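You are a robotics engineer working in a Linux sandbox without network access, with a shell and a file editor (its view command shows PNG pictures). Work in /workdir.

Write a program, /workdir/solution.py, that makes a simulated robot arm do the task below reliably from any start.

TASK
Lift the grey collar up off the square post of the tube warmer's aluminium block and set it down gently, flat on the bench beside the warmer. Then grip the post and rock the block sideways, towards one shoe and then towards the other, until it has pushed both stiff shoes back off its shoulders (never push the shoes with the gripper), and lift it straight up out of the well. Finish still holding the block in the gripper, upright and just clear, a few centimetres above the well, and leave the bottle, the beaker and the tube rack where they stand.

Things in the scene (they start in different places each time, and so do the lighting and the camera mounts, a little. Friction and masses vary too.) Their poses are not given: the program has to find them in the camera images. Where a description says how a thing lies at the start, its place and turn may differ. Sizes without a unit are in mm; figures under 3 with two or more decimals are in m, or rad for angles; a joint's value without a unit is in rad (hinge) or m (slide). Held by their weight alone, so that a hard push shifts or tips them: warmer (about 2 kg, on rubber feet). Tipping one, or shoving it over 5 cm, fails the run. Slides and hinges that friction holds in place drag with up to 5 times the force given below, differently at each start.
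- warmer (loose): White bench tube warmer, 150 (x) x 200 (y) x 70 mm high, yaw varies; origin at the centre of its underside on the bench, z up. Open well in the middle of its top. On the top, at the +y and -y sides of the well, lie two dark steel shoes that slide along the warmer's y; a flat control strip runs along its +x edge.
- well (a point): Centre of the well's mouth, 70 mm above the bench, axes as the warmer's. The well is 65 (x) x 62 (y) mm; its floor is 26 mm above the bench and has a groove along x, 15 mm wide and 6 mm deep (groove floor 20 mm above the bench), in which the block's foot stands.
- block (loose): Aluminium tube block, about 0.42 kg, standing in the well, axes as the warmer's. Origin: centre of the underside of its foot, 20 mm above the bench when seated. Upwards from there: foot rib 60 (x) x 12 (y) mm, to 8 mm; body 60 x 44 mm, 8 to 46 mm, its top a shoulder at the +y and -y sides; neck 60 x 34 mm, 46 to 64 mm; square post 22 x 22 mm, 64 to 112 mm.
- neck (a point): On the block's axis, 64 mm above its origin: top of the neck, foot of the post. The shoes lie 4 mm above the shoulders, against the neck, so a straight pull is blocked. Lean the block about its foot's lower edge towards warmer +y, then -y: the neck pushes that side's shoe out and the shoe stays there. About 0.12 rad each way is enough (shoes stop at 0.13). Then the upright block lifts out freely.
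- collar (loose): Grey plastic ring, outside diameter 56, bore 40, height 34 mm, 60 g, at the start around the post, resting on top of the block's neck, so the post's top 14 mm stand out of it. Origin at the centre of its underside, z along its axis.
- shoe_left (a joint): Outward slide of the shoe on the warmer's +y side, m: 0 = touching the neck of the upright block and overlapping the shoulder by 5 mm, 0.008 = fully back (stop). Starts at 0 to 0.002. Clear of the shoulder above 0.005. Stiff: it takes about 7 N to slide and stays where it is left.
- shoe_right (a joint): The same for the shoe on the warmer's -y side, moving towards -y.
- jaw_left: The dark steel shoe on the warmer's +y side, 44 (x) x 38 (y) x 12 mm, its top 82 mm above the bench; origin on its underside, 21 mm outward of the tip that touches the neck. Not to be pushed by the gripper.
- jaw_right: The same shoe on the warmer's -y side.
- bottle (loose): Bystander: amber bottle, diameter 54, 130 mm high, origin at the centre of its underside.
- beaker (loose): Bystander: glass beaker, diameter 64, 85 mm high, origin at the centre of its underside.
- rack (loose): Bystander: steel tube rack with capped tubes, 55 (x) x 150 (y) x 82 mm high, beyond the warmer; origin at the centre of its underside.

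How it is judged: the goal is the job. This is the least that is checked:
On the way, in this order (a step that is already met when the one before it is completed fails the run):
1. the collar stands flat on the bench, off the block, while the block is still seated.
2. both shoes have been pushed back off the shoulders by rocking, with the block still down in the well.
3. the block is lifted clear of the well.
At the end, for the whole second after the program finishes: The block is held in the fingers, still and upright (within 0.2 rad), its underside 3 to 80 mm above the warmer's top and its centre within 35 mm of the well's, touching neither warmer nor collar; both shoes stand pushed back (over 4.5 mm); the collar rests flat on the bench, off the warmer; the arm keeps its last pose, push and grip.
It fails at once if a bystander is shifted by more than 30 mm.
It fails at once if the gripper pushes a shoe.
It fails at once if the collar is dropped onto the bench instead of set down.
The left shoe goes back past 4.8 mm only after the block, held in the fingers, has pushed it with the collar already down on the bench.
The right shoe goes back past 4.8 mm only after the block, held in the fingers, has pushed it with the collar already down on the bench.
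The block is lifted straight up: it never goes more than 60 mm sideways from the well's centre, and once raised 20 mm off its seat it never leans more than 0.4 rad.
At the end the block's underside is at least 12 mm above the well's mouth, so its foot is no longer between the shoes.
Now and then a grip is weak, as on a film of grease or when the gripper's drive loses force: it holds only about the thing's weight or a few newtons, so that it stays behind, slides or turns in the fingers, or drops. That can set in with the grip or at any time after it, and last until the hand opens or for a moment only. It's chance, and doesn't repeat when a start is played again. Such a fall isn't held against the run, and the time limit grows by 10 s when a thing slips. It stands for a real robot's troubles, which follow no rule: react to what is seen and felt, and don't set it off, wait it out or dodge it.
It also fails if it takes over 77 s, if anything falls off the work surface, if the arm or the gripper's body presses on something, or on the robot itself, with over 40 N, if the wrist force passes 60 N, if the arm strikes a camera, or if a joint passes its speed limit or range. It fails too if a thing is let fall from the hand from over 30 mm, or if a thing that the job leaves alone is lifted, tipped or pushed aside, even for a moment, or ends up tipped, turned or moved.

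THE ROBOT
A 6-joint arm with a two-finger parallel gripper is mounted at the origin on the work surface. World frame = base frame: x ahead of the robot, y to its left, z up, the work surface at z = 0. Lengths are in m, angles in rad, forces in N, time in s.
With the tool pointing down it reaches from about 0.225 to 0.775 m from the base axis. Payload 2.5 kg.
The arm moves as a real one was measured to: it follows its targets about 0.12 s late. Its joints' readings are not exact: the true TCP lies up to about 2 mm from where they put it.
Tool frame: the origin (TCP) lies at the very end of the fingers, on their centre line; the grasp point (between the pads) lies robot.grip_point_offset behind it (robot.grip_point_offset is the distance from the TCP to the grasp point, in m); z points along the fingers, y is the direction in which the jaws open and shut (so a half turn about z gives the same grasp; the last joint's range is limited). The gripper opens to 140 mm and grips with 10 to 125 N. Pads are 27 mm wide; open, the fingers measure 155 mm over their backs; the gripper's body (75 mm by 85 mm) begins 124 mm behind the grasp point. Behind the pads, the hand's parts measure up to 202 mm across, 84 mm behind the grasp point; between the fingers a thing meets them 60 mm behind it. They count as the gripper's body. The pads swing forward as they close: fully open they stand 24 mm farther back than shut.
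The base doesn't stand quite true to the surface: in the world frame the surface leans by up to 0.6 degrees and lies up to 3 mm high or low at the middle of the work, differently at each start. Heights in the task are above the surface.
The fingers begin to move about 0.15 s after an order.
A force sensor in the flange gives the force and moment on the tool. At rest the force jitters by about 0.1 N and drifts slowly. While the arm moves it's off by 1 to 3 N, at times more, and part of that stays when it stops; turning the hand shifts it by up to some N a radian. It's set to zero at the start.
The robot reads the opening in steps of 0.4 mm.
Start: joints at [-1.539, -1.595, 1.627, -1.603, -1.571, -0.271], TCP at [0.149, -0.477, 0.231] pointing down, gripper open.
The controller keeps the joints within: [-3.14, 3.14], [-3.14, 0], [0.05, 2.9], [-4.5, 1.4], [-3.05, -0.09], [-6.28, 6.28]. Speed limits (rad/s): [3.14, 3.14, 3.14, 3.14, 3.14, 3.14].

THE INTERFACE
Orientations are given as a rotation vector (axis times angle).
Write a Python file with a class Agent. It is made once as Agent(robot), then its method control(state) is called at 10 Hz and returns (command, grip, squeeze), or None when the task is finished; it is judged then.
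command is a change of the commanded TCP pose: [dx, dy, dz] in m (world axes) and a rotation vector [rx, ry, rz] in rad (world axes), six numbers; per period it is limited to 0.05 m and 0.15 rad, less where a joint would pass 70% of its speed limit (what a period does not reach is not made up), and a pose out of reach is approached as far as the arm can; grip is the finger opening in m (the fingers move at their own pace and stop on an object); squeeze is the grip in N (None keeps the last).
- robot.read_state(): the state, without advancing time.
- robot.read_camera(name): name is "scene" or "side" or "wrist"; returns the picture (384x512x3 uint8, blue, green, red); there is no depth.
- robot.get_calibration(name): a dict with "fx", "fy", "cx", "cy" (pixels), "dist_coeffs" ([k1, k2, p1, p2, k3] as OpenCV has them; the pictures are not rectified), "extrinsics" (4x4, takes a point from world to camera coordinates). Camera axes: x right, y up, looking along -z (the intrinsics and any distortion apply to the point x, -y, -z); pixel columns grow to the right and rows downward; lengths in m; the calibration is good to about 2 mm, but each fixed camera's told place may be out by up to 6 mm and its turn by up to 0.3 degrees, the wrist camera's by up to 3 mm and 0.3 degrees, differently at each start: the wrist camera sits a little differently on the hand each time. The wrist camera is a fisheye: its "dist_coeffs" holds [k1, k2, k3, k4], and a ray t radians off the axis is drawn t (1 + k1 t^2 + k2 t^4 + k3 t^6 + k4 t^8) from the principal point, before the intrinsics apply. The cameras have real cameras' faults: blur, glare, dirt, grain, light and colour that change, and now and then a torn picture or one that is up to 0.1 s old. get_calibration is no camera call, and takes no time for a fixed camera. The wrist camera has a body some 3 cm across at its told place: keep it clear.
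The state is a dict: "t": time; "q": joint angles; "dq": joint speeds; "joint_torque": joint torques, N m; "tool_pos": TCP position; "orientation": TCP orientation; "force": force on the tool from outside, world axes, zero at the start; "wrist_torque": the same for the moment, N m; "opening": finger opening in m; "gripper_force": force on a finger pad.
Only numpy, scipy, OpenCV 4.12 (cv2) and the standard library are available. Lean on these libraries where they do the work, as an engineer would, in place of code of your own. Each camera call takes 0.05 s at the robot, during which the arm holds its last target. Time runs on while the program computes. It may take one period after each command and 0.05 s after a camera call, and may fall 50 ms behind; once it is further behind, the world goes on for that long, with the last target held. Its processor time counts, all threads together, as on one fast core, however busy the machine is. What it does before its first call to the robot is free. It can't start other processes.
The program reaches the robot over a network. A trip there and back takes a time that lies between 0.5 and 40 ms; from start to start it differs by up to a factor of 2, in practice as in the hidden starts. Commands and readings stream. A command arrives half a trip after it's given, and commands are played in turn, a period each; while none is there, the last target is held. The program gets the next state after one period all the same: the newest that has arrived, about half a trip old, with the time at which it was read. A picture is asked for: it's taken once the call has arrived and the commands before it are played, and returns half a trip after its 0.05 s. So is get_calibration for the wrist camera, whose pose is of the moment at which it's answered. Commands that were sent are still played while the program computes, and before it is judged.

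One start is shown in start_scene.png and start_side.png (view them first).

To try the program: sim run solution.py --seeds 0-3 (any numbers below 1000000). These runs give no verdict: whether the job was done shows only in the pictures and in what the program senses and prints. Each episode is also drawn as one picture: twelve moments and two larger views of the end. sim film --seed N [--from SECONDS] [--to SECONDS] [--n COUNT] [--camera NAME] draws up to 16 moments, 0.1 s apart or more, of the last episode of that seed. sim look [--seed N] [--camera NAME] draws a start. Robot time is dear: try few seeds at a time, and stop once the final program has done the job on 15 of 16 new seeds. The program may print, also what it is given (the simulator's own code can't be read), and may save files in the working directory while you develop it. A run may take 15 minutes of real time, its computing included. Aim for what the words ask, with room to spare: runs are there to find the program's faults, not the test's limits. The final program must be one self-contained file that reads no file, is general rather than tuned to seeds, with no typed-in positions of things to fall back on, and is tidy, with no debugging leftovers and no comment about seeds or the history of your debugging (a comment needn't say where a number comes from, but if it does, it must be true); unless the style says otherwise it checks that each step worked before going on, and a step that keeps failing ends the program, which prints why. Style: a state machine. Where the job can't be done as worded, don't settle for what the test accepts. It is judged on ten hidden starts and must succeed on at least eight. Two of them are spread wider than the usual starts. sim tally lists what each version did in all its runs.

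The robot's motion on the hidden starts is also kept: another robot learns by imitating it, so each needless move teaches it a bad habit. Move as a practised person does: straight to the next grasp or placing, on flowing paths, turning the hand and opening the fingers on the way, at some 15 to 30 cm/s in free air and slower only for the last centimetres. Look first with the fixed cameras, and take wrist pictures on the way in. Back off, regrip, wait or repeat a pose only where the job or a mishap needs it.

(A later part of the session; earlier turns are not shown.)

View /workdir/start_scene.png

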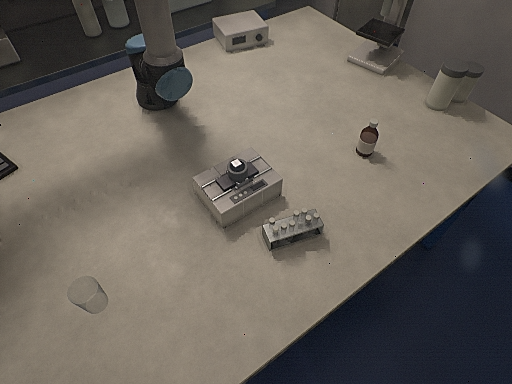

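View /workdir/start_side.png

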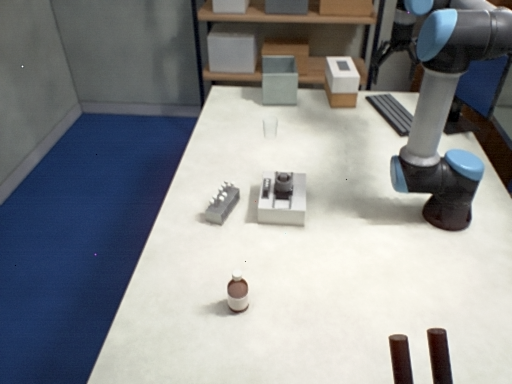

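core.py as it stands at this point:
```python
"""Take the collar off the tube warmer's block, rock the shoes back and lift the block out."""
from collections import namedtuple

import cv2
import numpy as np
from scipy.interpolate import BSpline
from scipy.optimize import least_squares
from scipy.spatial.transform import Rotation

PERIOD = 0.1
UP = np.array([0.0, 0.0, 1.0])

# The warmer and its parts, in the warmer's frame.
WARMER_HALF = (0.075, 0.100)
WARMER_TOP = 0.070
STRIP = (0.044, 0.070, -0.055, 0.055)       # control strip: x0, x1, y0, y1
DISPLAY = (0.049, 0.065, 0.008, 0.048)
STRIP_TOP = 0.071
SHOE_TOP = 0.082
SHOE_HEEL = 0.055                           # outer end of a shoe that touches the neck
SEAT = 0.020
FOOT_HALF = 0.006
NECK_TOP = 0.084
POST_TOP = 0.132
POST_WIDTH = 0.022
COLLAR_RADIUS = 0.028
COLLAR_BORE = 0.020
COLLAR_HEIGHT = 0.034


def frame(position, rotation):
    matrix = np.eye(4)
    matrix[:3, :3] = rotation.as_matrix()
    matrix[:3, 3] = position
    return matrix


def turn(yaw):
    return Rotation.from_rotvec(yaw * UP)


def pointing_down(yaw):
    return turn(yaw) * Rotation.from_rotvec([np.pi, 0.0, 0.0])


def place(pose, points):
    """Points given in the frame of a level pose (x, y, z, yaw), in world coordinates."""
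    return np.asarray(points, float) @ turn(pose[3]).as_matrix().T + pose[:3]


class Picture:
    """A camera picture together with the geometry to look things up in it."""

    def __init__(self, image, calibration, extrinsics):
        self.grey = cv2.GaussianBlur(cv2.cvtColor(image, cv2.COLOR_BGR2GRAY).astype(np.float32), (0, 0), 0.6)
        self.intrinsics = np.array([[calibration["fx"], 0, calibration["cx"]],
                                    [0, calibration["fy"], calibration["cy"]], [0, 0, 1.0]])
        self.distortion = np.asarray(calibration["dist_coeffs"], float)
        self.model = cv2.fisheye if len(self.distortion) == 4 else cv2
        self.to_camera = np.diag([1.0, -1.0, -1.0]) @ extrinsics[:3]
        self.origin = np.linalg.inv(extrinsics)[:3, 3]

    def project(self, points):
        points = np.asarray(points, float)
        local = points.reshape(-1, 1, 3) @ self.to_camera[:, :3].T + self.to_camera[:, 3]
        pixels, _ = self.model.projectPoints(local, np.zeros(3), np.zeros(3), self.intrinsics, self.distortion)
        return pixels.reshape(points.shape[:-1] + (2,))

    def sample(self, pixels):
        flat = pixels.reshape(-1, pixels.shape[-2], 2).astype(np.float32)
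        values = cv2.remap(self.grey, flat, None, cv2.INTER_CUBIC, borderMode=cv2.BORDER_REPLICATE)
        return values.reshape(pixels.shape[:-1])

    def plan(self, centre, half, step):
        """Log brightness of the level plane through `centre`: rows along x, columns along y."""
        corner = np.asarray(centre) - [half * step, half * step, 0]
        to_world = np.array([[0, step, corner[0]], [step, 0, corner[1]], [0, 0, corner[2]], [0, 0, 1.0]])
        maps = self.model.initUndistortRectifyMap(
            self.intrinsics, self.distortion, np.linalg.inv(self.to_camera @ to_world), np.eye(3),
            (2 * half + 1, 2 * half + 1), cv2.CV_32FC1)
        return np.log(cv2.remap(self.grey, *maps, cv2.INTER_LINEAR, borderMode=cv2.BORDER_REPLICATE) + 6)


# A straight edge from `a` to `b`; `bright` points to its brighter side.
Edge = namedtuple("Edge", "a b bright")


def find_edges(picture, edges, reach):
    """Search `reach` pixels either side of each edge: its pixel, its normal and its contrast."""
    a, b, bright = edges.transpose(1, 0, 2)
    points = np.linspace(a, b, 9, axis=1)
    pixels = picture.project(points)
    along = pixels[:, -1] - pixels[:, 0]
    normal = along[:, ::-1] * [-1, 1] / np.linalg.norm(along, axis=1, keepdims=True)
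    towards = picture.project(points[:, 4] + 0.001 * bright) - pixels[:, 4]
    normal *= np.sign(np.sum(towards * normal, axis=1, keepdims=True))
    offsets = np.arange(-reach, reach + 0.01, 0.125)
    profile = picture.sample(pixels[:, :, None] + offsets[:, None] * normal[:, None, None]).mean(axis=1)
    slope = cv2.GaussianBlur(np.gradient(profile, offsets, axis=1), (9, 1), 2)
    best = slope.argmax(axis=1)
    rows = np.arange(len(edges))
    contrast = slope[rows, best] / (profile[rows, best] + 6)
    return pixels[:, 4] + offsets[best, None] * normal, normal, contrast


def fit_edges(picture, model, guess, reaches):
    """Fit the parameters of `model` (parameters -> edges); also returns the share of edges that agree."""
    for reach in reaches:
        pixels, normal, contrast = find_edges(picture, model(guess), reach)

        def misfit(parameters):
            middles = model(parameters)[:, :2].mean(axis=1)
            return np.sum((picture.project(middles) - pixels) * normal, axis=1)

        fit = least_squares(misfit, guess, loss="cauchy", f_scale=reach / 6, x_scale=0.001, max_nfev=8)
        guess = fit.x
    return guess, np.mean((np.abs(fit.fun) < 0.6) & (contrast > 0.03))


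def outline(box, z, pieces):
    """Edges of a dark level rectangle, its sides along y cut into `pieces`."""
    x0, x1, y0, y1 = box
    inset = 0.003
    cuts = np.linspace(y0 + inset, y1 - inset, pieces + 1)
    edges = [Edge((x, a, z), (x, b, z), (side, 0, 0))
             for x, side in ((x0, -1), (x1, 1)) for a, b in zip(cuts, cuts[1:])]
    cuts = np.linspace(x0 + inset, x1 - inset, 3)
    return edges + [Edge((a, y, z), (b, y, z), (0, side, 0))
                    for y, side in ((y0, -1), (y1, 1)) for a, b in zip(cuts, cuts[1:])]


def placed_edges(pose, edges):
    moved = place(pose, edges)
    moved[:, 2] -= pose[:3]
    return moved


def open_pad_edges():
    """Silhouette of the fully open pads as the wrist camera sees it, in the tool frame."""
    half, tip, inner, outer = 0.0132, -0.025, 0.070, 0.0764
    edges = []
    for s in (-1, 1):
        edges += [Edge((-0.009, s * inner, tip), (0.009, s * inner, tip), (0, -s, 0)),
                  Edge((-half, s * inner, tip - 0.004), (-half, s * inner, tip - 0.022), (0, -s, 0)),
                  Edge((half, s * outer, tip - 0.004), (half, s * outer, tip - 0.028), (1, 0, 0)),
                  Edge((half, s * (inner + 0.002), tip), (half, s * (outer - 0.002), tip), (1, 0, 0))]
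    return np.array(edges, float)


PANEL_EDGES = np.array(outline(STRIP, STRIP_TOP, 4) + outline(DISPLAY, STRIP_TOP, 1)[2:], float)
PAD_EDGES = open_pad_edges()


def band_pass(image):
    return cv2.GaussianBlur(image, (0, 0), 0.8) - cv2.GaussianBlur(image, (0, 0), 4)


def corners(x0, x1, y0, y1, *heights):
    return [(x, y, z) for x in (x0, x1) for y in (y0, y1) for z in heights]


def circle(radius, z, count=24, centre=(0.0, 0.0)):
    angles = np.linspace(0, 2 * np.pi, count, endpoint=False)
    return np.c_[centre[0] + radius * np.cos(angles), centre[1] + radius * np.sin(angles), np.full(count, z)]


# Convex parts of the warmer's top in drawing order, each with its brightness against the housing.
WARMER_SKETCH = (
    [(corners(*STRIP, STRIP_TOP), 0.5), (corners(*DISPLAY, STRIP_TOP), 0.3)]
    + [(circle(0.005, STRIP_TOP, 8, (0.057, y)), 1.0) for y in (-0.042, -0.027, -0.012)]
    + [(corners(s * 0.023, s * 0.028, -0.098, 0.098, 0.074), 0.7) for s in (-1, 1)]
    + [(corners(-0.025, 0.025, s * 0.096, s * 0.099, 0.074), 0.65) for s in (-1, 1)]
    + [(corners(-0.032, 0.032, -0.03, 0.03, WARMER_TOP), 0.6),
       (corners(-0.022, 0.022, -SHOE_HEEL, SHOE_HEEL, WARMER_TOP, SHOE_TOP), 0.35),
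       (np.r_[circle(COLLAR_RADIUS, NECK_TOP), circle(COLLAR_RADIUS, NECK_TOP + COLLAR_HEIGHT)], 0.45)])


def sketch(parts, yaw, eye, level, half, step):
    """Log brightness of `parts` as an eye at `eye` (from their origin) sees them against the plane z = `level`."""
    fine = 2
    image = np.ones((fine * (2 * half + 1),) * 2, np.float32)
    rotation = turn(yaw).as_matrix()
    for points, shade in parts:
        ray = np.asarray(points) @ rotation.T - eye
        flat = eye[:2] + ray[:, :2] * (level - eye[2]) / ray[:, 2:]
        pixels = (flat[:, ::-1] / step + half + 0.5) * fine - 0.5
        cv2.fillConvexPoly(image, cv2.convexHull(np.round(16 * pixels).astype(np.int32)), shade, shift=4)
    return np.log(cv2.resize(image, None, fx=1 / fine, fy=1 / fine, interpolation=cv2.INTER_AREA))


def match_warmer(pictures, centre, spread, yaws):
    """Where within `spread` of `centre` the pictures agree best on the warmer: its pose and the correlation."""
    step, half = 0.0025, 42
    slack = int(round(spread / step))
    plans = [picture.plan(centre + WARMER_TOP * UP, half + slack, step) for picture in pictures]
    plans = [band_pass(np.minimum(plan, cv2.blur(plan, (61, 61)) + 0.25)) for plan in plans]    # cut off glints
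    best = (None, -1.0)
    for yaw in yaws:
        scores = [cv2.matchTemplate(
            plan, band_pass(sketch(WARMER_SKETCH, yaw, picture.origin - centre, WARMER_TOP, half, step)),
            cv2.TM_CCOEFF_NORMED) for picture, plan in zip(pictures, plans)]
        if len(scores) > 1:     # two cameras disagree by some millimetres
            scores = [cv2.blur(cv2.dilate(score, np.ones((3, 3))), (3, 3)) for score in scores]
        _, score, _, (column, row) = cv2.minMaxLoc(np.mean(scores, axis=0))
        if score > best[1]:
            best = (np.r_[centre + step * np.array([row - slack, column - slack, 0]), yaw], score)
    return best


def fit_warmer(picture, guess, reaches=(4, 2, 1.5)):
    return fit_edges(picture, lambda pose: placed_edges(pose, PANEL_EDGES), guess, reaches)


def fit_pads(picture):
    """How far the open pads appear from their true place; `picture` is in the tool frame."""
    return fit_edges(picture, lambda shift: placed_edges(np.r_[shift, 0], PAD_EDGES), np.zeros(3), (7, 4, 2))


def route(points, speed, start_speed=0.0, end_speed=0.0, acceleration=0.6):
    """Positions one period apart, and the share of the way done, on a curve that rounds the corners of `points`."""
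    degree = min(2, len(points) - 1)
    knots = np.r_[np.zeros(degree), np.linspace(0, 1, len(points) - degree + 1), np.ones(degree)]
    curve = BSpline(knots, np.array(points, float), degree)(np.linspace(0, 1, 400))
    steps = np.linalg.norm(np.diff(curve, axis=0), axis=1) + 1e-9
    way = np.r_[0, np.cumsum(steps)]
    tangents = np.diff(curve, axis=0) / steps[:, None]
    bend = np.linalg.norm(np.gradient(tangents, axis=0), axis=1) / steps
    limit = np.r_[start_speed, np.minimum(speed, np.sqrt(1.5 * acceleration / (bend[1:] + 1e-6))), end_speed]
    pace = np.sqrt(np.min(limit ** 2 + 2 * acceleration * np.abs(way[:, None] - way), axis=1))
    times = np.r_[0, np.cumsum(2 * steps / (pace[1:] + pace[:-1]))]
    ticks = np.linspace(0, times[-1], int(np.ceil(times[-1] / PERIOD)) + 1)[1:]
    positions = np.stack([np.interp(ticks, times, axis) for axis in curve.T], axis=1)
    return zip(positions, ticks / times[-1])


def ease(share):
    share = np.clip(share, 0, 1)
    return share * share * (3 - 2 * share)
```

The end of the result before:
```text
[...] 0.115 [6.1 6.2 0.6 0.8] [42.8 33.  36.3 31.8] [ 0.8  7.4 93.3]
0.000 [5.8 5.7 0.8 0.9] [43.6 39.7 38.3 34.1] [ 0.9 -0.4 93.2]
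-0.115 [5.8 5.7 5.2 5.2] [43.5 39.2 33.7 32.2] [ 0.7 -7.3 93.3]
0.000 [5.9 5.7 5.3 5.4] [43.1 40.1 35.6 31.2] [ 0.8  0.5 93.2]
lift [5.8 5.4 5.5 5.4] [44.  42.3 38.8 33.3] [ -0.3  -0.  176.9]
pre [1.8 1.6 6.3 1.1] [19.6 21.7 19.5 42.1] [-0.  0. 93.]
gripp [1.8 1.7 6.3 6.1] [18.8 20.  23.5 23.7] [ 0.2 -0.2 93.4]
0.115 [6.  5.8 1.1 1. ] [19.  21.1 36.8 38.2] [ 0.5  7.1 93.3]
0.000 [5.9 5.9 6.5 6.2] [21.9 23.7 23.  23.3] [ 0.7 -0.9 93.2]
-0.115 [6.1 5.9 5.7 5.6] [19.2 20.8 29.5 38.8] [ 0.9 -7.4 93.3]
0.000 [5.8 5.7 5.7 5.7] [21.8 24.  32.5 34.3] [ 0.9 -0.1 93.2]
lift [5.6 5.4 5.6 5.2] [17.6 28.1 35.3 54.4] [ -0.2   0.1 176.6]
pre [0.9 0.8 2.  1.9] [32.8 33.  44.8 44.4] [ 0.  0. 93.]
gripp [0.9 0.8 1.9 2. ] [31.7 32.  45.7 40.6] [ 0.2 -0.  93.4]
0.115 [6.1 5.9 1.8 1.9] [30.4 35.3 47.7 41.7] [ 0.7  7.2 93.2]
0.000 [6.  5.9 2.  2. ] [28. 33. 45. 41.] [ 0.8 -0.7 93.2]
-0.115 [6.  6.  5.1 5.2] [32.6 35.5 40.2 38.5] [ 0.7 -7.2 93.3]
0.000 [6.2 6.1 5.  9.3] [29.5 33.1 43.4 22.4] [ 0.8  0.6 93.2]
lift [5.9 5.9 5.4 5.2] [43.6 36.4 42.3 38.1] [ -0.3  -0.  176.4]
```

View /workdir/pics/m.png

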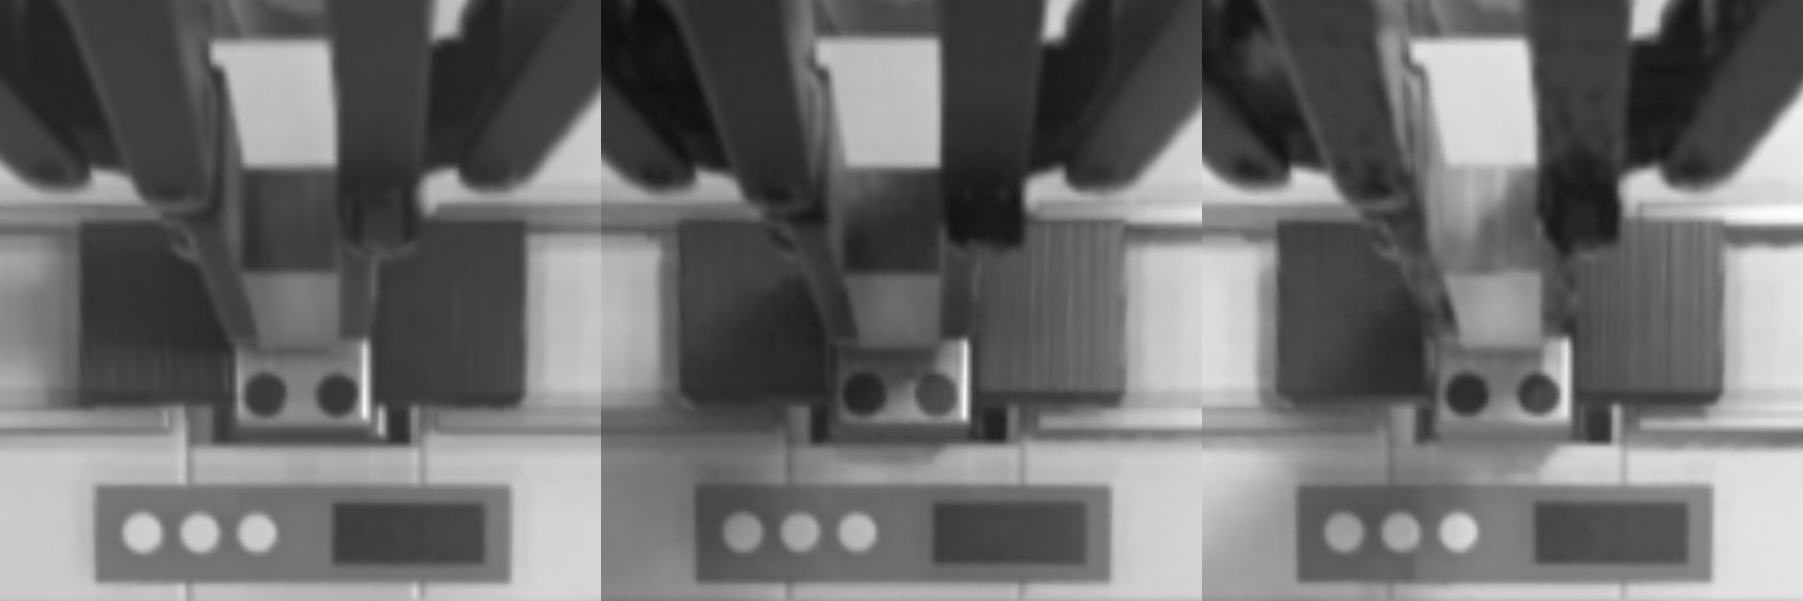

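```bash
cd /workdir; python3 - <<'E'
s=open('core.py').read()
a=s.index('def route(')
s=s[:a]+'''def shoe_slide(picture, warmer, side):
    """How far back the shoe on `side` (+1 or -1) stands, from the dark-to-bright step at its heel."""
    step = 0.0002
    slides = np.arange(-0.004, 0.013, step)
    points = [[(x, side * (SHOE_HEEL + slide), SHOE_TOP) for slide in slides] for x in np.linspace(-0.01, 0.016, 14)]
    profile = np.log(np.median(picture.sample(picture.project(place(warmer, points))), axis=0) + 6)
    rise = gaussian_filter1d(profile, 0.0006 / step, order=1, mode="nearest")
    peaks, _ = find_peaks(rise, height=0.5 * rise.max())
    return slides[peaks[0]] if len(peaks) else 0.0      # a second step farther out is the shoe's shadow


def match_circles(picture, circles, centre, spread, step):
    """Find a level pattern of circles (x, y, radius) near `centre`, whatever their shade: place and score."""
    half = int(max(np.hypot(x, y) + radius for x, y, radius in circles) / step) + 3
    slack = int(round(spread / step))
    plan = cv2.GaussianBlur(picture.plan(centre, half + slack, step), (0, 0), 0.7)
    along_x, along_y = np.gradient(plan / step)
    # Doubling the gradient's angle makes dark-to-bright and bright-to-dark edges alike.
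    field = (along_x + 1j * along_y) ** 2 / (along_x ** 2 + along_y ** 2 + FAINT_EDGE ** 2)
    axis = np.arange(-half, half + 1) * step
    kernel, total = 0, 0
    for x, y, radius in circles:
        offset = (axis[:, None] - x) + 1j * (axis - y)
        weight = np.exp(-((np.abs(offset) - radius) / step) ** 2)
        kernel, total = kernel + weight * np.exp(2j * np.angle(offset)), total + weight.sum()
    scores = cv2.matchTemplate(np.float32(np.dstack([field.real, field.imag])),
                               np.float32(np.dstack([kernel.real, kernel.imag]) / total), cv2.TM_CCORR)
    fine = 4
    _, score, _, peak = cv2.minMaxLoc(cv2.resize(scores, None, fx=fine, fy=fine, interpolation=cv2.INTER_CUBIC))
    return centre + np.r_[((np.array(peak[::-1]) + 0.5) / fine - 0.5 - slack) * step, 0], score


'''+s[a:]
s=s.replace("from scipy.optimize import least_squares\n","from scipy.ndimage import gaussian_filter1d\nfrom scipy.optimize import least_squares\nfrom scipy.signal import find_peaks\n")
s=s.replace("COLLAR_HEIGHT = 0.034\n","""COLLAR_HEIGHT = 0.034
COLLAR_RIM = [(0, 0, COLLAR_RADIUS), (0, 0, COLLAR_BORE)]           # circles: x, y, radius
NECK_HOLES = [(0.0225, -0.009, 0.0052), (0.0225, 0.009, 0.0052)]
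FAINT_EDGE = 25.0                           # change of log brightness per metre
""")
open('core.py','w').write(s)
E
python3 - <<'E'
from core import *
import pickle,glob,time
np.set_printoptions(precision=1,suppress=True,linewidth=200)
for f in sorted(glob.glob('data/p2_*')):
    log,pics,w=pickle.load(open(f,'rb'));row=[]
    for tag,im,cal,E,st in pics:
        P=Picture(im,cal,E);q,s=fit_warmer(P,w,(6,3,1.5))
        T=frame(st['tool_pos'],Rotation.from_rotvec(st['orientation'])*pointing_down(0).inv());H=Picture(im,cal,E@T)
        t=time.process_time();c,sc=match_circles(H,COLLAR_RIM,np.array([0,0,.025]),.015,.001);t=time.process_time()-t
        n,sn=match_circles(H,NECK_HOLES,np.array([0,0,-.009]),.015,.0007)
        L=Picture(im,cal,E@frame(w[:3],turn(w[3])))
        lv=[(round(z*1e3),)+match_circles(L,COLLAR_RIM,np.array([-.06,0,z]),.15,.0015) for z in(.034,.05,.075,.104,.118)]
        print(f'{tag:6s}',np.array([shoe_slide(P,q,1),shoe_slide(P,q,-1)])*1e3,'ring',c[:2]*1e3,round(sc,2),'neck',n[:2]*1e3,round(sn,2),' '.join(f'{z}:{p[:2]*1e3}{s:.2f}' for z,p,s in lv))
print(t)
E
```

```text
go     [ 0.8 -0.8] ring [-12.4 -15.4] 0.13 neck [-6.7 -0.4] 0.27 34:[-24.6   0.9]0.45 50:[-23.4   1.3]0.48 75:[-14.4   5.1]0.48 104:[2.1 4.7]0.52 118:[3.6 5.1]0.51
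gripc  [1.4 0.6] ring [2.9 0.6] 0.44 neck [ 1.5 -3.2] 0.3 34:[-9.6 86.4]0.33 50:[-2.4 86.8]0.34 75:[-23.4   1.3]0.38 104:[-3.2  2.1]0.35 118:[3.6 3.9]0.44
carry  [1.6 0.8] ring [ 0.6 -0.1] 0.61 neck [15.   2.4] 0.57 34:[-47.4  -5.4]0.36 50:[-0.9 86.4]0.36 75:[ 3.9 80.4]0.35 104:[-33.6  -4.7]0.37 118:[-11.1  -6.9]0.40
open   [1.6 0.6] ring [0.6 0.6] 0.68 neck [-0.4 -6.6] 0.23 34:[-132.9    0.9]0.62 50:[-122.4    0.6]0.57 75:[-113.8   -2.4]0.48 104:[-100.7    4.7]0.39 118:[-105.9    3.9]0.36
back   [0.8 0.8] ring [15.4 -6.9] 0.18 neck [-3.9  1.1] 0.46 34:[-134.1   -0.2]0.62 50:[-127.3    1.3]0.60 75:[-119.4   -3.2]0.58 104:[-107.4   -2.8]0.53 118:[-104.4   -3.6]0.45
pre    [1.4 0.6] ring [-15.4  -3.1] 0.25 neck [ 0.4 -0.3] 0.97 34:[-132.6    0.9]0.37 50:[-21.9  -2.1]0.35 75:[-12.9   0.9]0.33 104:[11.4 69.2]0.33 118:[15.9 64.7]0.30
gripp  [1.6 0.6] ring [1.4 7.6] 0.15 neck [0.4 0.1] 0.98 34:[-160.7  -24.6]0.40 50:[ -7.3 -45.9]0.38 75:[  5.1 -39.6]0.40 104:[11.4 69.6]0.34 118:[16.3 64.3]0.30
0.115  [5.8 0.6] ring [15.4 12.4] 0.14 neck [ 0.4 -0.3] 0.97 34:[-12.6 -57.6]0.37 50:[ -8.1 -45.2]0.37 75:[  2.8 -38.1]0.40 104:[ 11.1 -31.3]0.37 118:[-139.7  150.6]0.32
0.000  [5.6 0.6] ring [15.4 12.6] 0.13 neck [ 0.4 -0.3] 0.97 34:[-159.6  -24.9]0.39 50:[ -6.9 -45.9]0.37 75:[  5.1 -41.1]0.39 104:[10.3 36.2]0.31 118:[14.4 36.9]0.30
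-0.115 [5.6 5. ] ring [0.9 7.1] 0.18 neck [0.4 0.3] 0.98 34:[-12.6 -48.6]0.38 50:[ -3.2 -45.6]0.40 75:[  5.1 -46.3]0.43 104:[11.1 29.1]0.33 118:[14.4 26.8]0.34
0.000  [5.6 5.2] ring [15.4 12.4] 0.13 neck [0.4 0.3] 0.98 34:[-13.3 -48.2]0.38 50:[ -7.7 -48.9]0.40 75:[  3.9 -42.2]0.45 104:[ 12.9 -38.4]0.39 118:[ 16.3 -36.9]0.32
lift   [5.4 5.2] ring [-0.1  8.4] 0.17 neck [1.  0.3] 0.97 34:[-13.7  45.9]0.37 50:[-8.8 44.8]0.39 75:[-200.4  -27.6]0.42 104:[-173.1  -24.9]0.41 118:[-159.9  -24.6]0.41
go     [0.8 1.4] ring [ -9.6 -15.4] 0.11 neck [  4.8 -15. ] 0.28 34:[-18.6  -2.8]0.55 50:[-12.2   3.9]0.55 75:[-6.9 -5.1]0.56 104:[ 5.1 -0.6]0.63 118:[ 8.1 -0.2]0.59
gripc  [1.4 0.8] ring [-1.1 -5.4] 0.56 neck [-5.2 12.7] 0.35 34:[-11.4 -97.3]0.41 50:[ -7.7 -86.4]0.41 75:[-20.1  -8.1]0.45 104:[-3.2 -3.9]0.47 118:[ 2.1 -2.1]0.49
carry  [1.2 1.4] ring [-1.6  0.4] 0.61 neck [14.3  2.4] 0.56 34:[-11.8 -92.4]0.40 50:[ -8.4 -89.8]0.39 75:[ -1.3 -84.6]0.39 104:[  9.6 -78.2]0.40 118:[ 12.9 -75.2]0.42
open   [ 2.  -0.6] ring [-1.9 -0.6] 0.73 neck [-12.2  -3.8] 0.26 34:[-136.3   -0.6]0.67 50:[-126.9    3.9]0.57 75:[-114.6    3.2]0.53 104:[-101.4    1.7]0.39 118:[-105.9    3.2]0.36
back   [0.8 1.4] ring [15.4  3.1] 0.38 neck [ 3.8 -2.5] 0.28 34:[-138.6   -0.6]0.69 50:[-133.3   -0.2]0.66 75:[-121.7   -0.2]0.60 104:[-110.1   -5.1]0.54 118:[-105.6   -3.9]0.50
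pre    [1.4 1. ] ring [10.4  0.4] 0.23 neck [ 0.3 -0.1] 0.96 34:[-135.9   -0.9]0.59 50:[-123.9    0.6]0.47 75:[-99.9   3.9]0.45 104:[ 12.2 -76.3]0.46 118:[ 17.1 -70.7]0.41
gripp  [1.4 1.2] ring [15.4 11.9] 0.23 neck [0.4 0.3] 0.9 34:[-11.4 -93.6]0.39 50:[ -7.7 -86.1]0.39 75:[ -0.6 -83.8]0.39 104:[ 11.4 -75.6]0.46 118:[ 16.7 -71.1]0.41
0.115  [5. 1.] ring [15.4 11.1] 0.2 neck [0.4 0.3] 0.86 34:[-12.6 -97.3]0.39 50:[ -8.4 -87.9]0.39 75:[  0.2 -83.4]0.44 104:[ 12.2 -66.6]0.43 118:[ 16.7 -56.8]0.37
0.000  [5.6 1.2] ring [15.4 12.4] 0.21 neck [0.4 0.3] 0.89 34:[-14.1 -92.4]0.38 50:[ -8.1 -85.7]0.40 75:[ -0.9 -83.1]0.40 104:[ 11.4 -75.6]0.45 118:[ 17.1 -71.4]0.40
-0.115 [6.  5.6] ring [1.4 8.4] 0.21 neck [0.4 0.4] 0.92 34:[-80.8  -8.4]0.36 50:[ -5.4 -45.9]0.39 75:[  0.6 -89.1]0.39 104:[ 12.6 -83.8]0.40 118:[ 18.2 -82.3]0.37
0.000  [5.4 5.6] ring [15.4 11.6] 0.27 neck [0.4 0.3] 0.89 34:[ 2.1 -2.1]0.39 50:[ -6.9 -48.9]0.37 75:[  3.6 -41.8]0.43 104:[ 12.2 -77.4]0.41 118:[ 17.4 -70.7]0.33
lift   [5.4 5.2] ring [-5.9 -0.1] 0.13 neck [0.4 0.3] 0.9 34:[-135.6   -0.6]0.44 50:[-125.4    0.9]0.39 75:[-197.8  -18.2]0.38 104:[  9.6 -81.6]0.40 118:[-158.8  -18.9]0.43
go     [-0.2  2.6] ring [ -6.6 -15.4] 0.12 neck [ 2.  13.6] 0.32 34:[-21.6   3.9]0.49 50:[-15.6   3.9]0.49 75:[-8.1  9.9]0.53 104:[1.3 6.9]0.56 118:[5.4 5.8]0.53
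gripc  [0.6 1.6] ring [-0.4 -1.6] 0.51 neck [ 6.9 12.2] 0.28 34:[-45.6  -8.8]0.39 50:[ -1.7 -92.8]0.37 75:[  3.6 -83.8]0.40 104:[-3.9  2.4]0.37 118:[2.1 3.2]0.43
carry  [0.4 2. ] ring [-0.6  0.6] 0.6 neck [14.1  2.5] 0.62 34:[-47.1  -5.4]0.37 50:[ -1.7 -90.6]0.35 75:[  1.3 -84.6]0.40 104:[  9.6 -77.4]0.41 118:[-9.6 -5.4]0.40
open   [-0.2  2.2] ring [-0.6  0.4] 0.67 neck [-12.7   1.1] 0.21 34:[-133.7    0.9]0.56 50:[-123.9   -0.6]0.50 75:[-110.4    3.9]0.52 104:[-98.1   2.1]0.39 118:[-104.4    4.7]0.32
back   [-0.2  2.4] ring [14.4  8.6] 0.19 neck [-9.9 -7.8] 0.31 34:[-134.4    1.7]0.62 50:[-127.3    0.6]0.59 75:[-116.1   -2.1]0.52 104:[-104.1    0.9]0.46 118:[-100.3   -2.1]0.44
pre    [0.8 1.8] ring [-14.1  -3.6] 0.21 neck [ 0.4 -0.3] 0.98 34:[-132.6   -0.6]0.53 50:[-116.4    2.1]0.43 75:[-98.4   5.4]0.38 104:[ 12.9 -74.4]0.35 118:[18.9 65.1]0.29
gripp  [0.8 1.8] ring [15.4 11.4] 0.17 neck [1.  0.3] 0.96 34:[-167.1  -29.8]0.43 50:[ -5.4 -44.4]0.41 75:[  5.1 -39.6]0.45 104:[ 12.9 -72.6]0.34 118:[ 17.8 -65.4]0.30
0.115  [5.6 1.6] ring [15.4 11.4] 0.15 neck [0.4 0.3] 0.97 34:[-166.7  -30.9]0.38 50:[-155.4  -24.9]0.40 75:[  3.2 -37.3]0.35 104:[ 11.4 -30.6]0.33 118:[ 17.1 -26.1]0.33
0.000  [5.8 1.8] ring [15.4 12.4] 0.14 neck [0.6 0.3] 0.96 34:[-167.1  -30.2]0.41 50:[-152.4  -27.6]0.39 75:[  5.4 -39.9]0.40 104:[ 12.9 -68.1]0.35 118:[ 15.6 -60.6]0.30
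-0.115 [6. 5.] ring [15.4 -9.6] 0.15 neck [1.  0.4] 0.96 34:[-75.9  -9.6]0.39 50:[ -4.7 -45.9]0.44 75:[  2.4 -87.6]0.44 104:[ 13.7 -77.1]0.39 118:[ 17.4 -74.1]0.32
0.000  [6. 5.] ring [15.4 12.6] 0.16 neck [0.4 0.3] 0.97 34:[-166.7  -29.8]0.40 50:[-152.1  -26.1]0.38 75:[  4.3 -41.1]0.43 104:[ 12.6 -38.4]0.36 118:[ 17.4 -36.2]0.31
lift   [5.6 5. ] ring [-5.6  6.4] 0.12 neck [1.  0.3] 0.97 34:[ -4.7 -96.6]0.35 50:[ -3.2 -92.4]0.36 75:[-201.9  -29.4]0.43 104:[-174.6  -26.4]0.43 118:[-161.4  -27.6]0.42
0.005856623999999755
```

```bash
cd /workdir; cat > agent.txt <<'E'


def tool_frame(state):
    return frame(state["tool_pos"], Rotation.from_rotvec(state["orientation"]))


def clutter(pictures, warmer, spot):
    """Share of the room that the hand needs at `spot` in which both fixed cameras see an outline."""
    step, half = 0.0025, 36
    seen = []
    for picture in pictures:
        plan = band_pass(picture.seen_from(frame(warmer[:3], turn(warmer[3]))).plan(np.r_[spot, WARMER_TOP], half, step))
        seen.append(cv2.dilate(np.uint8(np.abs(plan) > 0.04), np.ones((5, 5)))[half - 16:half + 17])
    return np.mean(seen[0] & seen[1])


def choose_spot(pictures, warmer):
    """A free place for the collar on the robot's side of the warmer, in the warmer's frame."""
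    base = turn(-warmer[3]).apply(-warmer[:3])
    towards_base = np.clip(base[1] / np.linalg.norm(base) * SPOT_DISTANCE, -0.07, 0.07)

    def cost(spot):
        out_of_reach = np.linalg.norm(place(warmer, np.r_[spot, 0])[:2]) < NEAREST_REACH
        return out_of_reach + clutter(pictures, warmer, spot) + abs(spot[1] - towards_base)

    return min((np.array([-SPOT_DISTANCE, towards_base + y]) for y in (0, -0.07, 0.07, -0.14, 0.14)), key=cost)


class GiveUp(Exception):
    """The job cannot go on."""


class Agent:
    """A state machine. Each state is a generator that yields one command a period and returns the next state."""

    def __init__(self, robot):
        self.robot = robot
        self.state = None
        self.position = self.rotation = None        # commanded TCP pose
        self.grip, self.squeeze = 0.14, COLLAR_SQUEEZE
        self.rest_force = np.zeros(3)
        self.lens = self.mount = None               # wrist camera: calibration, tool-to-camera transform
        self.warmer = None                          # x, y, z, yaw
        self.spot = None                            # where the collar is to go, in the warmer's frame
        self.collar = None                          # centre of the collar's underside
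        self.collar_depth = 0.0                     # of its underside below the TCP while it is held
        self.collar_mark = self.block_mark = None   # where each was seen in the hand when gripped
        self.block_rise = 0.0                       # how far the block stands above its seat
        self.shoes_to_push = [1, -1]
        self.visits = Counter()
        self.machine = self.run()

    def control(self, state):
        self.state = state
        command = next(self.machine, None)
        return None if command is None else (command, self.grip, self.squeeze)

    def run(self):
        self.position = np.array(self.state["tool_pos"])
        self.rotation = Rotation.from_rotvec(self.state["orientation"])
        step = self.survey
        try:
            while step:
                self.visits[step.__name__] += 1
                if self.visits[step.__name__] > MAX_VISITS:
                    raise GiveUp("the step keeps failing")
                step = yield from step()
            self.say("done: the block is held above the well")
        except GiveUp as reason:
            self.say(f"stopped in {step.__name__}: {reason}")

    def say(self, text):
        print(f"{self.state['t']:5.1f} s  {text}")

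    # Moving and feeling

    def command(self, position, rotation=None):
        rotation = self.rotation if rotation is None else rotation
        change = np.r_[position - self.position, (rotation * self.rotation.inv()).as_rotvec()]
        self.position, self.rotation = np.array(position), rotation
        return change

    def hold(self, periods):
        for _ in range(periods):
            yield np.zeros(6)

    def move(self, points, speed, yaw=None, start_speed=0.0, end_speed=0.0, trouble=None):
        """Follow a rounded path, turning the hand on the way; False if `trouble` or a knock cut it short."""
        start = self.rotation
        swing = np.zeros(3) if yaw is None else (pointing_down(yaw) * start.inv()).as_rotvec()
        before = self.state["force"]
        for position, share in route([self.position, *points], speed, start_speed, end_speed):
            if np.linalg.norm(self.state["force"] - before) > KNOCK_FORCE:
                self.say("the hand met something")
                yield self.command(self.state["tool_pos"])
                return False
            if trouble and trouble():
                return False
            yield self.command(position, Rotation.from_rotvec(swing * ease(share / 0.8)) * start)
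        return True

    def feel_down(self, lowest, speed, force, trouble):
        """Creep down until the load rests on something; False if it has not by the height `lowest`."""
        free = []
        while self.state["tool_pos"][2] > lowest and not trouble():
            free.append(self.state["force"][2])
            if free[-1] - np.median(free) > force:
                yield self.command(np.r_[self.position[:2], self.state["tool_pos"][2]])
                return True
            yield self.command(self.position - speed * PERIOD * UP)
        return False

    def close_on(self, width, squeeze):
        """Close the fingers; True once they press firmly on something `width` wide."""
        self.grip, self.squeeze = width - 0.016, squeeze
        for _ in range(10):
            yield from self.hold(1)
            if self.holds(width):
                yield from self.hold(1)
                return self.holds(width)
        return False

    def open_to(self, opening):
        self.grip = opening
        for _ in range(10):
            if self.state["opening"] > opening - 0.008:
                return
            yield from self.hold(1)
        raise GiveUp("the fingers do not open")

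    def has(self, width):
        return -0.006 < self.state["opening"] - width < 0.004

    def holds(self, width):
        return self.has(width) and self.state["gripper_force"] > 0.5 * self.squeeze

    def load(self):
        """Force on the hand beyond its reading at rest, along the warmer's axes."""
        return turn(-self.warmer[3]).apply(self.state["force"] - self.rest_force)

    def at(self, x, y, z):
        return place(self.warmer, [x, y, z])

    # Seeing

    def fixed_picture(self, name):
        calibration = self.robot.get_calibration(name)
        return Picture(self.robot.read_camera(name), calibration, calibration["extrinsics"])

    def wrist_picture(self):
        """A wrist picture, in world coordinates, and the tool's frame when it was taken."""
        image = self.robot.read_camera("wrist")
        after = self.robot.read_state()
        tool = tool_frame(after)
        tool[:3, 3] -= (after["tool_pos"] - self.state["tool_pos"]) * min(
            1.0, PICTURE_AGE / max(after["t"] - self.state["t"], 1e-3))
        return Picture(image, self.lens, self.mount @ np.linalg.inv(tool)), tool

    def see_in_hand(self, picture, tool, circles, height):
        """Where a pattern of circles `height` above the TCP lies in the hand, and how clearly it shows."""
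        picture = picture.seen_from(tool @ frame(np.zeros(3), pointing_down(0)))
        centre, score = match_circles(picture, circles, height * UP, 0.015, 0.0007)
        return centre[:2], score

    def see_warmer(self, search=False):
        """Fit the warmer in a wrist picture: its pose, the picture and the tool's frame."""
        for attempt in range(MAX_VISITS):
            picture, tool = self.wrist_picture()
            guess = self.warmer
            if search or attempt:
                guess, _ = match_warmer([picture], guess[:3], 0.03, guess[3] + np.linspace(-0.1, 0.1, 5))
            pose, agreement = fit_warmer(picture, guess)
            if agreement > 0.6:
                return pose, picture, tool
            yield from self.hold(1)
        raise GiveUp("the wrist camera cannot make out the warmer")

    # States: the collar

    def survey(self):
        """Find the warmer with the fixed cameras and true up the wrist camera on the open pads."""
        pictures = [self.fixed_picture("scene"), self.fixed_picture("side")]
        self.warmer, score = match_warmer(pictures, WORK_CENTRE, WORK_SPREAD, np.arange(-1.5, 1.55, 0.1))
        self.lens = self.robot.get_calibration("wrist")
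        self.mount = self.lens["extrinsics"] @ tool_frame(self.robot.read_state())
        shift, agreement = fit_pads(Picture(self.robot.read_camera("wrist"), self.lens, self.mount))
        pads_seen = agreement > 0.7 and np.abs(shift).max() < 0.006
        if score < 0.3 or not (pads_seen or self.visits["survey"] > 2):
            yield from self.hold(1)
            return self.survey
        if pads_seen:
            self.mount = self.mount @ frame(shift, turn(0))
        self.spot = choose_spot(pictures, self.warmer)
        return self.approach

    def approach(self):
        """Swing over the warmer and sharpen its pose on the way down."""
        self.grip = COLLAR_OPENING
        if not (yield from self.move([self.at(0, 0, 0.26), self.at(0, 0, 0.2), self.at(0, 0, 0.15)], 0.3,
                                     self.warmer[3], end_speed=0.08)):
            raise GiveUp("the way to the warmer is blocked")
        pose, _, _ = yield from self.see_warmer(search=True)
        self.warmer = np.r_[pose[:2], self.warmer[2], pose[3]]      # a picture taken on the move gives no true height
        self.collar = self.at(0, 0, NECK_TOP)
        return self.grip_collar

    def grip_collar(self):
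        """Come down round the collar and close the fingers on it."""
        grasp = self.collar + GRIP_CLEARANCE * UP
        moving = 0.06 if self.visits["grip_collar"] == 1 else 0.0
        arrived = yield from self.move([grasp + 0.035 * UP, grasp], 0.15, self.warmer[3], start_speed=moving)
        if not (arrived and (yield from self.close_on(2 * COLLAR_RADIUS, COLLAR_SQUEEZE))):
            self.say("no firm hold on the collar")
            return self.find_collar
        rise = self.collar[2] - self.warmer[2]
        self.warmer, picture, tool = yield from self.see_warmer()
        self.collar_depth = self.position[2] - (self.warmer[2] + rise)
        self.collar_mark, _ = self.see_in_hand(picture, tool, COLLAR_RIM, COLLAR_HEIGHT - self.collar_depth)
        return self.carry_collar

    def lost_collar(self):
        return not self.has(2 * COLLAR_RADIUS)

    def carry_collar(self):
        """Lift the collar clear of the post and arc over to just above its place."""
        here, there = self.position[:2], self.at(*self.spot, 0)[:2]
        clear = self.warmer[2] + POST_TOP + self.collar_depth
        path = [np.r_[here, clear], np.r_[here, clear + 0.025], np.r_[there, clear + 0.025],
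                np.r_[there, self.warmer[2] + self.collar_depth + 0.035]]
        carried = yield from self.move(path, 0.25, self.warmer[3], end_speed=0.08, trouble=self.lost_collar)
        if carried:
            return self.set_collar_down
        self.say("the collar left the fingers")
        return self.find_collar

    def set_collar_down(self):
        """Lower the collar until the bench bears it, let go and check that it stands flat."""
        bench = self.warmer[2] + self.collar_depth
        mark, score = self.see_in_hand(*self.wrist_picture(), COLLAR_RIM, COLLAR_HEIGHT - self.collar_depth)
        if score > 0.4 and np.linalg.norm(mark - self.collar_mark) < 0.0025:
            yield from self.move([np.r_[self.position[:2], bench + 0.002]], 0.1, start_speed=0.06,
                                 end_speed=TOUCH_SPEED, trouble=self.lost_collar)
            speed = TOUCH_SPEED
        else:
            self.say("the collar has shifted in the fingers")
            speed = 2 * TOUCH_SPEED
        if not (yield from self.feel_down(bench - 0.004, speed, 2.5, self.lost_collar)):
            self.say("the collar was not felt to touch the bench")
            return self.find_collar
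        yield from self.open_to(RELEASE_OPENING)
        picture, _ = self.wrist_picture()
        _, score = match_circles(picture, COLLAR_RIM, self.at(*self.spot, COLLAR_HEIGHT), 0.012, 0.001)
        return self.approach_post if score > 0.45 else self.find_collar

    def find_collar(self):
        yield from self.hold(5)
        raise GiveUp("todo")

    # States: the block

    def approach_post(self):
        """Bring the open fingers either side of the post."""
        grasp = self.at(0, 0, NECK_TOP + self.block_rise + GRIP_CLEARANCE)
        if self.position[2] < self.at(0, 0, WARMER_TOP)[2]:
            # From the bench the fingers rise past the warmer's edge and straddle the post from behind.
            here = self.position[:2]
            path = [np.r_[here, grasp[2] - 0.02], np.r_[here, grasp[2] + 0.03], self.at(-0.05, 0, 0.125), grasp]
        else:
            path = [grasp + 0.05 * UP, grasp] if self.position[2] > grasp[2] + 0.05 else [grasp]

        def narrow_fingers():
            if self.state["tool_pos"][2] > self.warmer[2] + COLLAR_HEIGHT + 0.01:
                self.grip = POST_OPENING

        if not (yield from self.move(path, 0.25, self.warmer[3], trouble=narrow_fingers)):
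            return self.find_block
        return self.grip_post

    def grip_post(self):
        yield from self.hold(1)
        self.rest_force = self.state["force"]
        if not (yield from self.close_on(POST_WIDTH, POST_SQUEEZE)):
            self.say("no firm hold on the post")
            return self.find_block
        self.block_mark, score = self.see_in_hand(*self.wrist_picture(), NECK_HOLES, -GRIP_CLEARANCE)
        return self.rock if self.shoes_to_push else self.lift

    def rock(self):
        """Lean the block towards each shoe in turn until the wrist camera sees that shoe well back."""
        upright = np.array([0, 0, self.position[2] - self.warmer[2]])
        stance = np.zeros(2)        # lean, and a sideways shove that makes up for the arm's give
        sink = 0.0

        def lean_to(target):
            """Roll on the foot's edge, bearing down so that the warmer neither slides nor tips."""
            nonlocal stance, sink
            start = stance
            periods = int(np.ceil(3 + abs(target[0] - start[0]) / (LEAN_RATE * PERIOD)))
            for share in np.linspace(0, 1, periods + 1)[1:]:
                if target.any() and (not self.holds(POST_WIDTH) or
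                                     -np.sign(target[0]) * self.load()[1] > MAX_SHOVE_FORCE):
                    return
                stance = start + (target - start) * ease(share)
                sink = np.clip(sink + 0.2 * (BEAR_DOWN - self.load()[2]) / ARM_STIFFNESS, -0.001, 0.0025)
                roll = Rotation.from_rotvec([-stance[0], 0, 0])
                edge = np.array([0, np.sign(stance[0]) * FOOT_HALF, SEAT])
                yield self.command(self.at(*(edge + roll.apply(upright - edge) + [0, stance[1], -sink])),
                                   turn(self.warmer[3]) * roll * pointing_down(0))

        for side in list(self.shoes_to_push):
            push = np.array([LEAN, SHOVE])
            for _ in range(3):
                yield from lean_to(side * push)
                yield from self.hold(2)
                pose, picture, _ = yield from self.see_warmer()
                slide = shoe_slide(picture, pose, side)
                self.say(f"{'left' if side > 0 else 'right'} shoe at {1000 * slide:.1f} mm")
                if slide > SHOE_CLEAR or not self.holds(POST_WIDTH):
                    break
                push = np.array([MAX_LEAN, push[1] + min(SHOE_AIM - slide, 0.0015)])
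            if slide <= SHOE_CLEAR:
                break
            self.shoes_to_push.remove(side)
        yield from lean_to(np.zeros(2))
        if self.shoes_to_push or not self.holds(POST_WIDTH):
            self.say("the grip gave way or a shoe is not back")
            yield from self.hold(2)
            return self.find_block
        return self.lift

    def lost_block(self):
        return not self.holds(POST_WIDTH)

    def lift(self):
        """Draw the block straight up, slowly until its shoulders have passed the shoes' tips."""
        def caught():
            return self.lost_block() or self.load()[2] < -CAUGHT_FORCE

        top = self.at(0, 0, NECK_TOP + GRIP_CLEARANCE + WARMER_TOP + HOVER - SEAT)
        yield from self.hold(1)
        for _ in range(4):
            yield self.command(self.position + 0.002 * UP)
        start = self.position
        for position, _ in route([start, np.r_[start[:2], top[2]]], 0.12, 0.02, acceleration=0.3):
            if caught():
                self.say("the block did not come freely")
                return self.put_back
            yield self.command(position)
        return self.check_hold

    def check_hold(self):
        """See that the block hangs still, and where it was gripped."""
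        marks = []
        for _ in range(2):
            yield from self.hold(2)
            mark, score = self.see_in_hand(*self.wrist_picture(), NECK_HOLES, -GRIP_CLEARANCE)
            marks.append(mark)
            if self.lost_block() or score < 0.55 or np.linalg.norm(mark - self.block_mark) > 0.003:
                self.say("the block has slipped")
                return self.put_back
        return None if np.linalg.norm(marks[1] - marks[0]) < 0.0007 else self.check_hold

    def put_back(self):
        yield from self.hold(5)
        raise GiveUp("todo")

    def find_block(self):
        yield from self.hold(5)
        raise GiveUp("todo")
E
python3 - <<'E'
s=open('core.py').read()
s=s.replace("from collections import namedtuple","import copy\nfrom collections import Counter, namedtuple")
s=s.replace('''        self.to_camera = np.diag([1.0, -1.0, -1.0]) @ extrinsics[:3]
        self.origin = np.linalg.inv(extrinsics)[:3, 3]
''','''        self.to_camera = np.diag([1.0, -1.0, -1.0, 1.0]) @ extrinsics

    @property
    def origin(self):
        return np.linalg.inv(self.to_camera)[:3, 3]

    def seen_from(self, other_frame):
        """The same picture, addressed in the coordinates of `other_frame`."""
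        other = copy.copy(self)
        other.to_camera = self.to_camera @ other_frame
        return other
''').replace("self.to_camera[:, :3].T + self.to_camera[:, 3]","self.to_camera[:3, :3].T + self.to_camera[:3, 3]").replace("inv(self.to_camera @ to_world)","inv(self.to_camera[:3] @ to_world)")
s=s.replace('''per metre
''','''per metre

# Where to look and where to work.
WORK_CENTRE, WORK_SPREAD = np.array([0.5, 0.0, 0.0]), 0.32          # the arm's reach ahead of it
NEAREST_REACH = 0.25
SPOT_DISTANCE = 0.135                       # from the well to the collar's place
HOVER = 0.038                               # of the block's underside above the well, at the end
PICTURE_AGE = 0.06

# Gripping.
GRIP_CLEARANCE = 0.009                      # of the TCP above what the gripped thing stands on
COLLAR_OPENING, RELEASE_OPENING, POST_OPENING = 0.085, 0.075, 0.048
COLLAR_SQUEEZE, POST_SQUEEZE = 15.0, 100.0
TOUCH_SPEED = 0.005
KNOCK_FORCE = 25.0
MAX_VISITS = 5

# Rocking.
LEAN, MAX_LEAN, LEAN_RATE = 0.123, 0.133, 0.16
SHOVE = 0.0012
SHOE_AIM, SHOE_CLEAR = 0.0074, 0.0061
BEAR_DOWN, MAX_SHOVE_FORCE, CAUGHT_FORCE = 14.0, 35.0, 16.0
ARM_STIFFNESS = 16000.0                     # N/m
''')
open('solution.py','w').write(s+open('agent.txt').read())
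E
cat > dev.txt <<'E'

import pickle,time
_A=Agent
class Agent(_A):
    def __init__(s,r):
        super().__init__(r);s.log=[];s.pics=[];s.tag='';s.t_in={}
        class V(Counter):
            def __setitem__(v,k,x): s.tag=k;s.t_in[k]=s.state['t'];Counter.__setitem__(v,k,x)
        s.visits=V();rc=r.read_camera
        class P:
            def __getattr__(p,n): return getattr(r,n)
            def read_camera(p,n):
                im=rc(n);s.pics.append((s.tag,n,im,s.lens if n=='wrist' else r.get_calibration(n),s.mount,r.read_state()));return im
        s.robot=P()
    def see_in_hand(s,*a):
        o=super().see_in_hand(*a);print('   ',s.tag,'in hand',np.round(o[0]*1e3,1),round(o[1],2));return o
    def control(s,st):
        o=super().control(st)
        if o is None:
            n=f'/workdir/data/r_{s.warmer[0]:.2f}_{s.warmer[1]:.2f}_{time.time()%1e4:.0f}.pkl'
            L=[l for l in s.log if l[4]=='rock'];Ri=turn(-s.warmer[3])
            pk=lambda L,i:max([abs(Ri.apply(l[0]['force']-L[0][0]['force'])[i]) for l in L]+[0])
            print('   ',n[9:],np.round(s.warmer,3),np.round(s.spot,3),'rockFy %.0f Fz %.0f setFz %.0f'%(pk(L,1),pk(L,2),pk([l for l in s.log if l[4]=='set_collar_down'],2)),{k:v for k,v in s.visits.items() if v>1})
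            pickle.dump((s.log,s.pics,s.warmer),open(n,'wb'));return o
        o=s.meddle(o)
        s.log.append((st,s.position.copy(),s.rotation.as_rotvec(),s.grip,s.tag));return o
    def meddle(s,o): return o
E
cat solution.py dev.txt > dev.py; sim run dev.py --seeds 4-11 | grep -v drawn
```

```text
seed 4: ran (18.69 s, 0.12 s of it while the program computed)
  peaks (forces smoothed over 0.04 s; joint_speed as a share of its limit): {'wrist_N': 16.46, 'joint_speed': 0.24}
  printed:
        grip_collar in hand [ 4.5 -0.1] 0.63
        set_collar_down in hand [4.6 0.3] 0.76
        grip_post in hand [1.  0.3] 0.98
     11.9 s  left shoe at 7.0 mm
     14.1 s  right shoe at 6.4 mm
        check_hold in hand [1.  0.3] 0.99
        check_hold in hand [1.  0.3] 0.99
     17.3 s  done: the block is held above the well
        data/r_0.63_0.11_6793.pkl [ 0.628  0.11   0.003 -0.324] [-0.135 -0.07 ] rockFy 11 Fz 11 setFz 10 {}
seed 5: ran (19.05 s, 0.13 s of it while the program computed)
  peaks (forces smoothed over 0.04 s; joint_speed as a share of its limit): {'wrist_N': 21.69, 'joint_speed': 0.22}
  printed:
        grip_collar in hand [-1.1  1.1] 0.58
        set_collar_down in hand [-1.7  0.3] 0.76
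        grip_post in hand [1.  0.1] 0.95
     11.5 s  left shoe at 6.2 mm
     13.7 s  right shoe at 5.8 mm
     14.4 s  right shoe at 6.6 mm
        check_hold in hand [1.  0.1] 0.96
        check_hold in hand [1.  0.1] 0.96
     17.7 s  done: the block is held above the well
        data/r_0.63_-0.05_6796.pkl [ 0.63  -0.045 -0.001 -0.165] [-0.135 -0.017] rockFy 15 Fz 11 setFz 8 {}
seed 6: ran (17.77 s, 0.11 s of it while the program computed)
  peaks (forces smoothed over 0.04 s; joint_speed as a share of its limit): {'wrist_N': 19.3, 'joint_speed': 0.22}
  printed:
        grip_collar in hand [3.2 0.4] 0.58
        set_collar_down in hand [2.4 0.1] 0.62
        grip_post in hand [1.  0.3] 0.98
     11.0 s  left shoe at 6.4 mm
     13.2 s  right shoe at 6.4 mm
        check_hold in hand [1.  0.3] 0.98
        check_hold in hand [1.  0.3] 0.98
     16.4 s  done: the block is held above the well
        data/r_0.51_-0.06_6795.pkl [ 0.51  -0.056  0.004 -0.09 ] [-0.135  0.002] rockFy 12 Fz 13 setFz 9 {}
seed 7: ran (18.51 s, 0.11 s of it while the program computed)
  peaks (forces smoothed over 0.04 s; joint_speed as a share of its limit): {'wrist_N': 17.82, 'joint_speed': 0.23}
  printed:
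        grip_collar in hand [4.6 0.4] 0.55
        set_collar_down in hand [3.8 0.3] 0.66
        grip_post in hand [1.  0.4] 0.98
     11.7 s  left shoe at 6.6 mm
     13.9 s  right shoe at 6.6 mm
        check_hold in hand [1.  0.4] 0.98
        check_hold in hand [1.  0.4] 0.98
     17.1 s  done: the block is held above the well
        data/r_0.56_0.04_6793.pkl [ 0.561  0.036  0.002 -0.208] [-0.135 -0.035] rockFy 13 Fz 11 setFz 13 {}
seed 8: ran (17.67 s, 0.12 s of it while the program computed)
  peaks (forces smoothed over 0.04 s; joint_speed as a share of its limit): {'wrist_N': 38.83, 'joint_speed': 0.25}
  printed:
        grip_collar in hand [-1.1 -0.6] 0.54
        set_collar_down in hand [-1.  -0.1] 0.71
        grip_post in hand [1.  0.1] 0.97
     10.9 s  left shoe at 6.6 mm
     13.1 s  right shoe at 7.6 mm
        check_hold in hand [ 1.  -0.1] 0.97
        check_hold in hand [ 1.  -0.1] 0.97
     16.3 s  done: the block is held above the well
        data/r_0.47_0.03_6870.pkl [0.466 0.03  0.002 0.237] [-0.135  0.02 ] rockFy 11 Fz 13 setFz 33 {}
seed 9: ran (18.62 s, 0.1 s of it while the program computed)
  peaks (forces smoothed over 0.04 s; joint_speed as a share of its limit): {'wrist_N': 14.78, 'joint_speed': 0.22}
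  printed:
        grip_collar in hand [-1.7  0.3] 0.53
        set_collar_down in hand [-1.7  0.3] 0.69
        grip_post in hand [1.  0.3] 0.97
     11.2 s  left shoe at 5.8 mm
     11.9 s  left shoe at 7.0 mm
     14.0 s  right shoe at 7.6 mm
        check_hold in hand [ 0.3 -0.1] 0.96
        check_hold in hand [ 0.3 -0.3] 0.96
     17.2 s  done: the block is held above the well
        data/r_0.56_-0.02_6869.pkl [ 0.556 -0.025  0.001  0.23 ] [-0.135  0.031] rockFy 12 Fz 6 setFz 8 {}
seed 10: ran (17.71 s, 0.12 s of it while the program computed)
  peaks (forces smoothed over 0.04 s; joint_speed as a share of its limit): {'wrist_N': 18.35, 'joint_speed': 0.22}
  printed:
        grip_collar in hand [1.7 1.1] 0.53
        set_collar_down in hand [1.3 1.1] 0.67
        grip_post in hand [0.8 0.1] 0.95
     10.9 s  left shoe at 6.6 mm
     13.1 s  right shoe at 6.6 mm
        check_hold in hand [1.  0.1] 0.95
        check_hold in hand [1.  0.1] 0.95
     16.3 s  done: the block is held above the well
        data/r_0.51_-0.13_6868.pkl [ 0.513 -0.129  0.003 -0.272] [-0.135 -0.008] rockFy 12 Fz 13 setFz 9 {}
seed 11: ran (18.07 s, 0.11 s of it while the program computed)
  peaks (forces smoothed over 0.04 s; joint_speed as a share of its limit): {'wrist_N': 16.82, 'joint_speed': 0.23}
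  printed:
        grip_collar in hand [ 3.2 -0.1] 0.53
        set_collar_down in hand [3.9 0.6] 0.71
        grip_post in hand [0.4 0.3] 0.89
     11.3 s  left shoe at 6.8 mm
     13.5 s  right shoe at 7.2 mm
        check_hold in hand [0.6 0.3] 0.89
        check_hold in hand [0.6 0.3] 0.89
     16.7 s  done: the block is held above the well
        data/r_0.50_-0.05_6866.pkl [ 0.504 -0.052 -0.002 -0.37 ] [-0.135 -0.039] rockFy 12 Fz 9 setFz 9 {}
8 run
```

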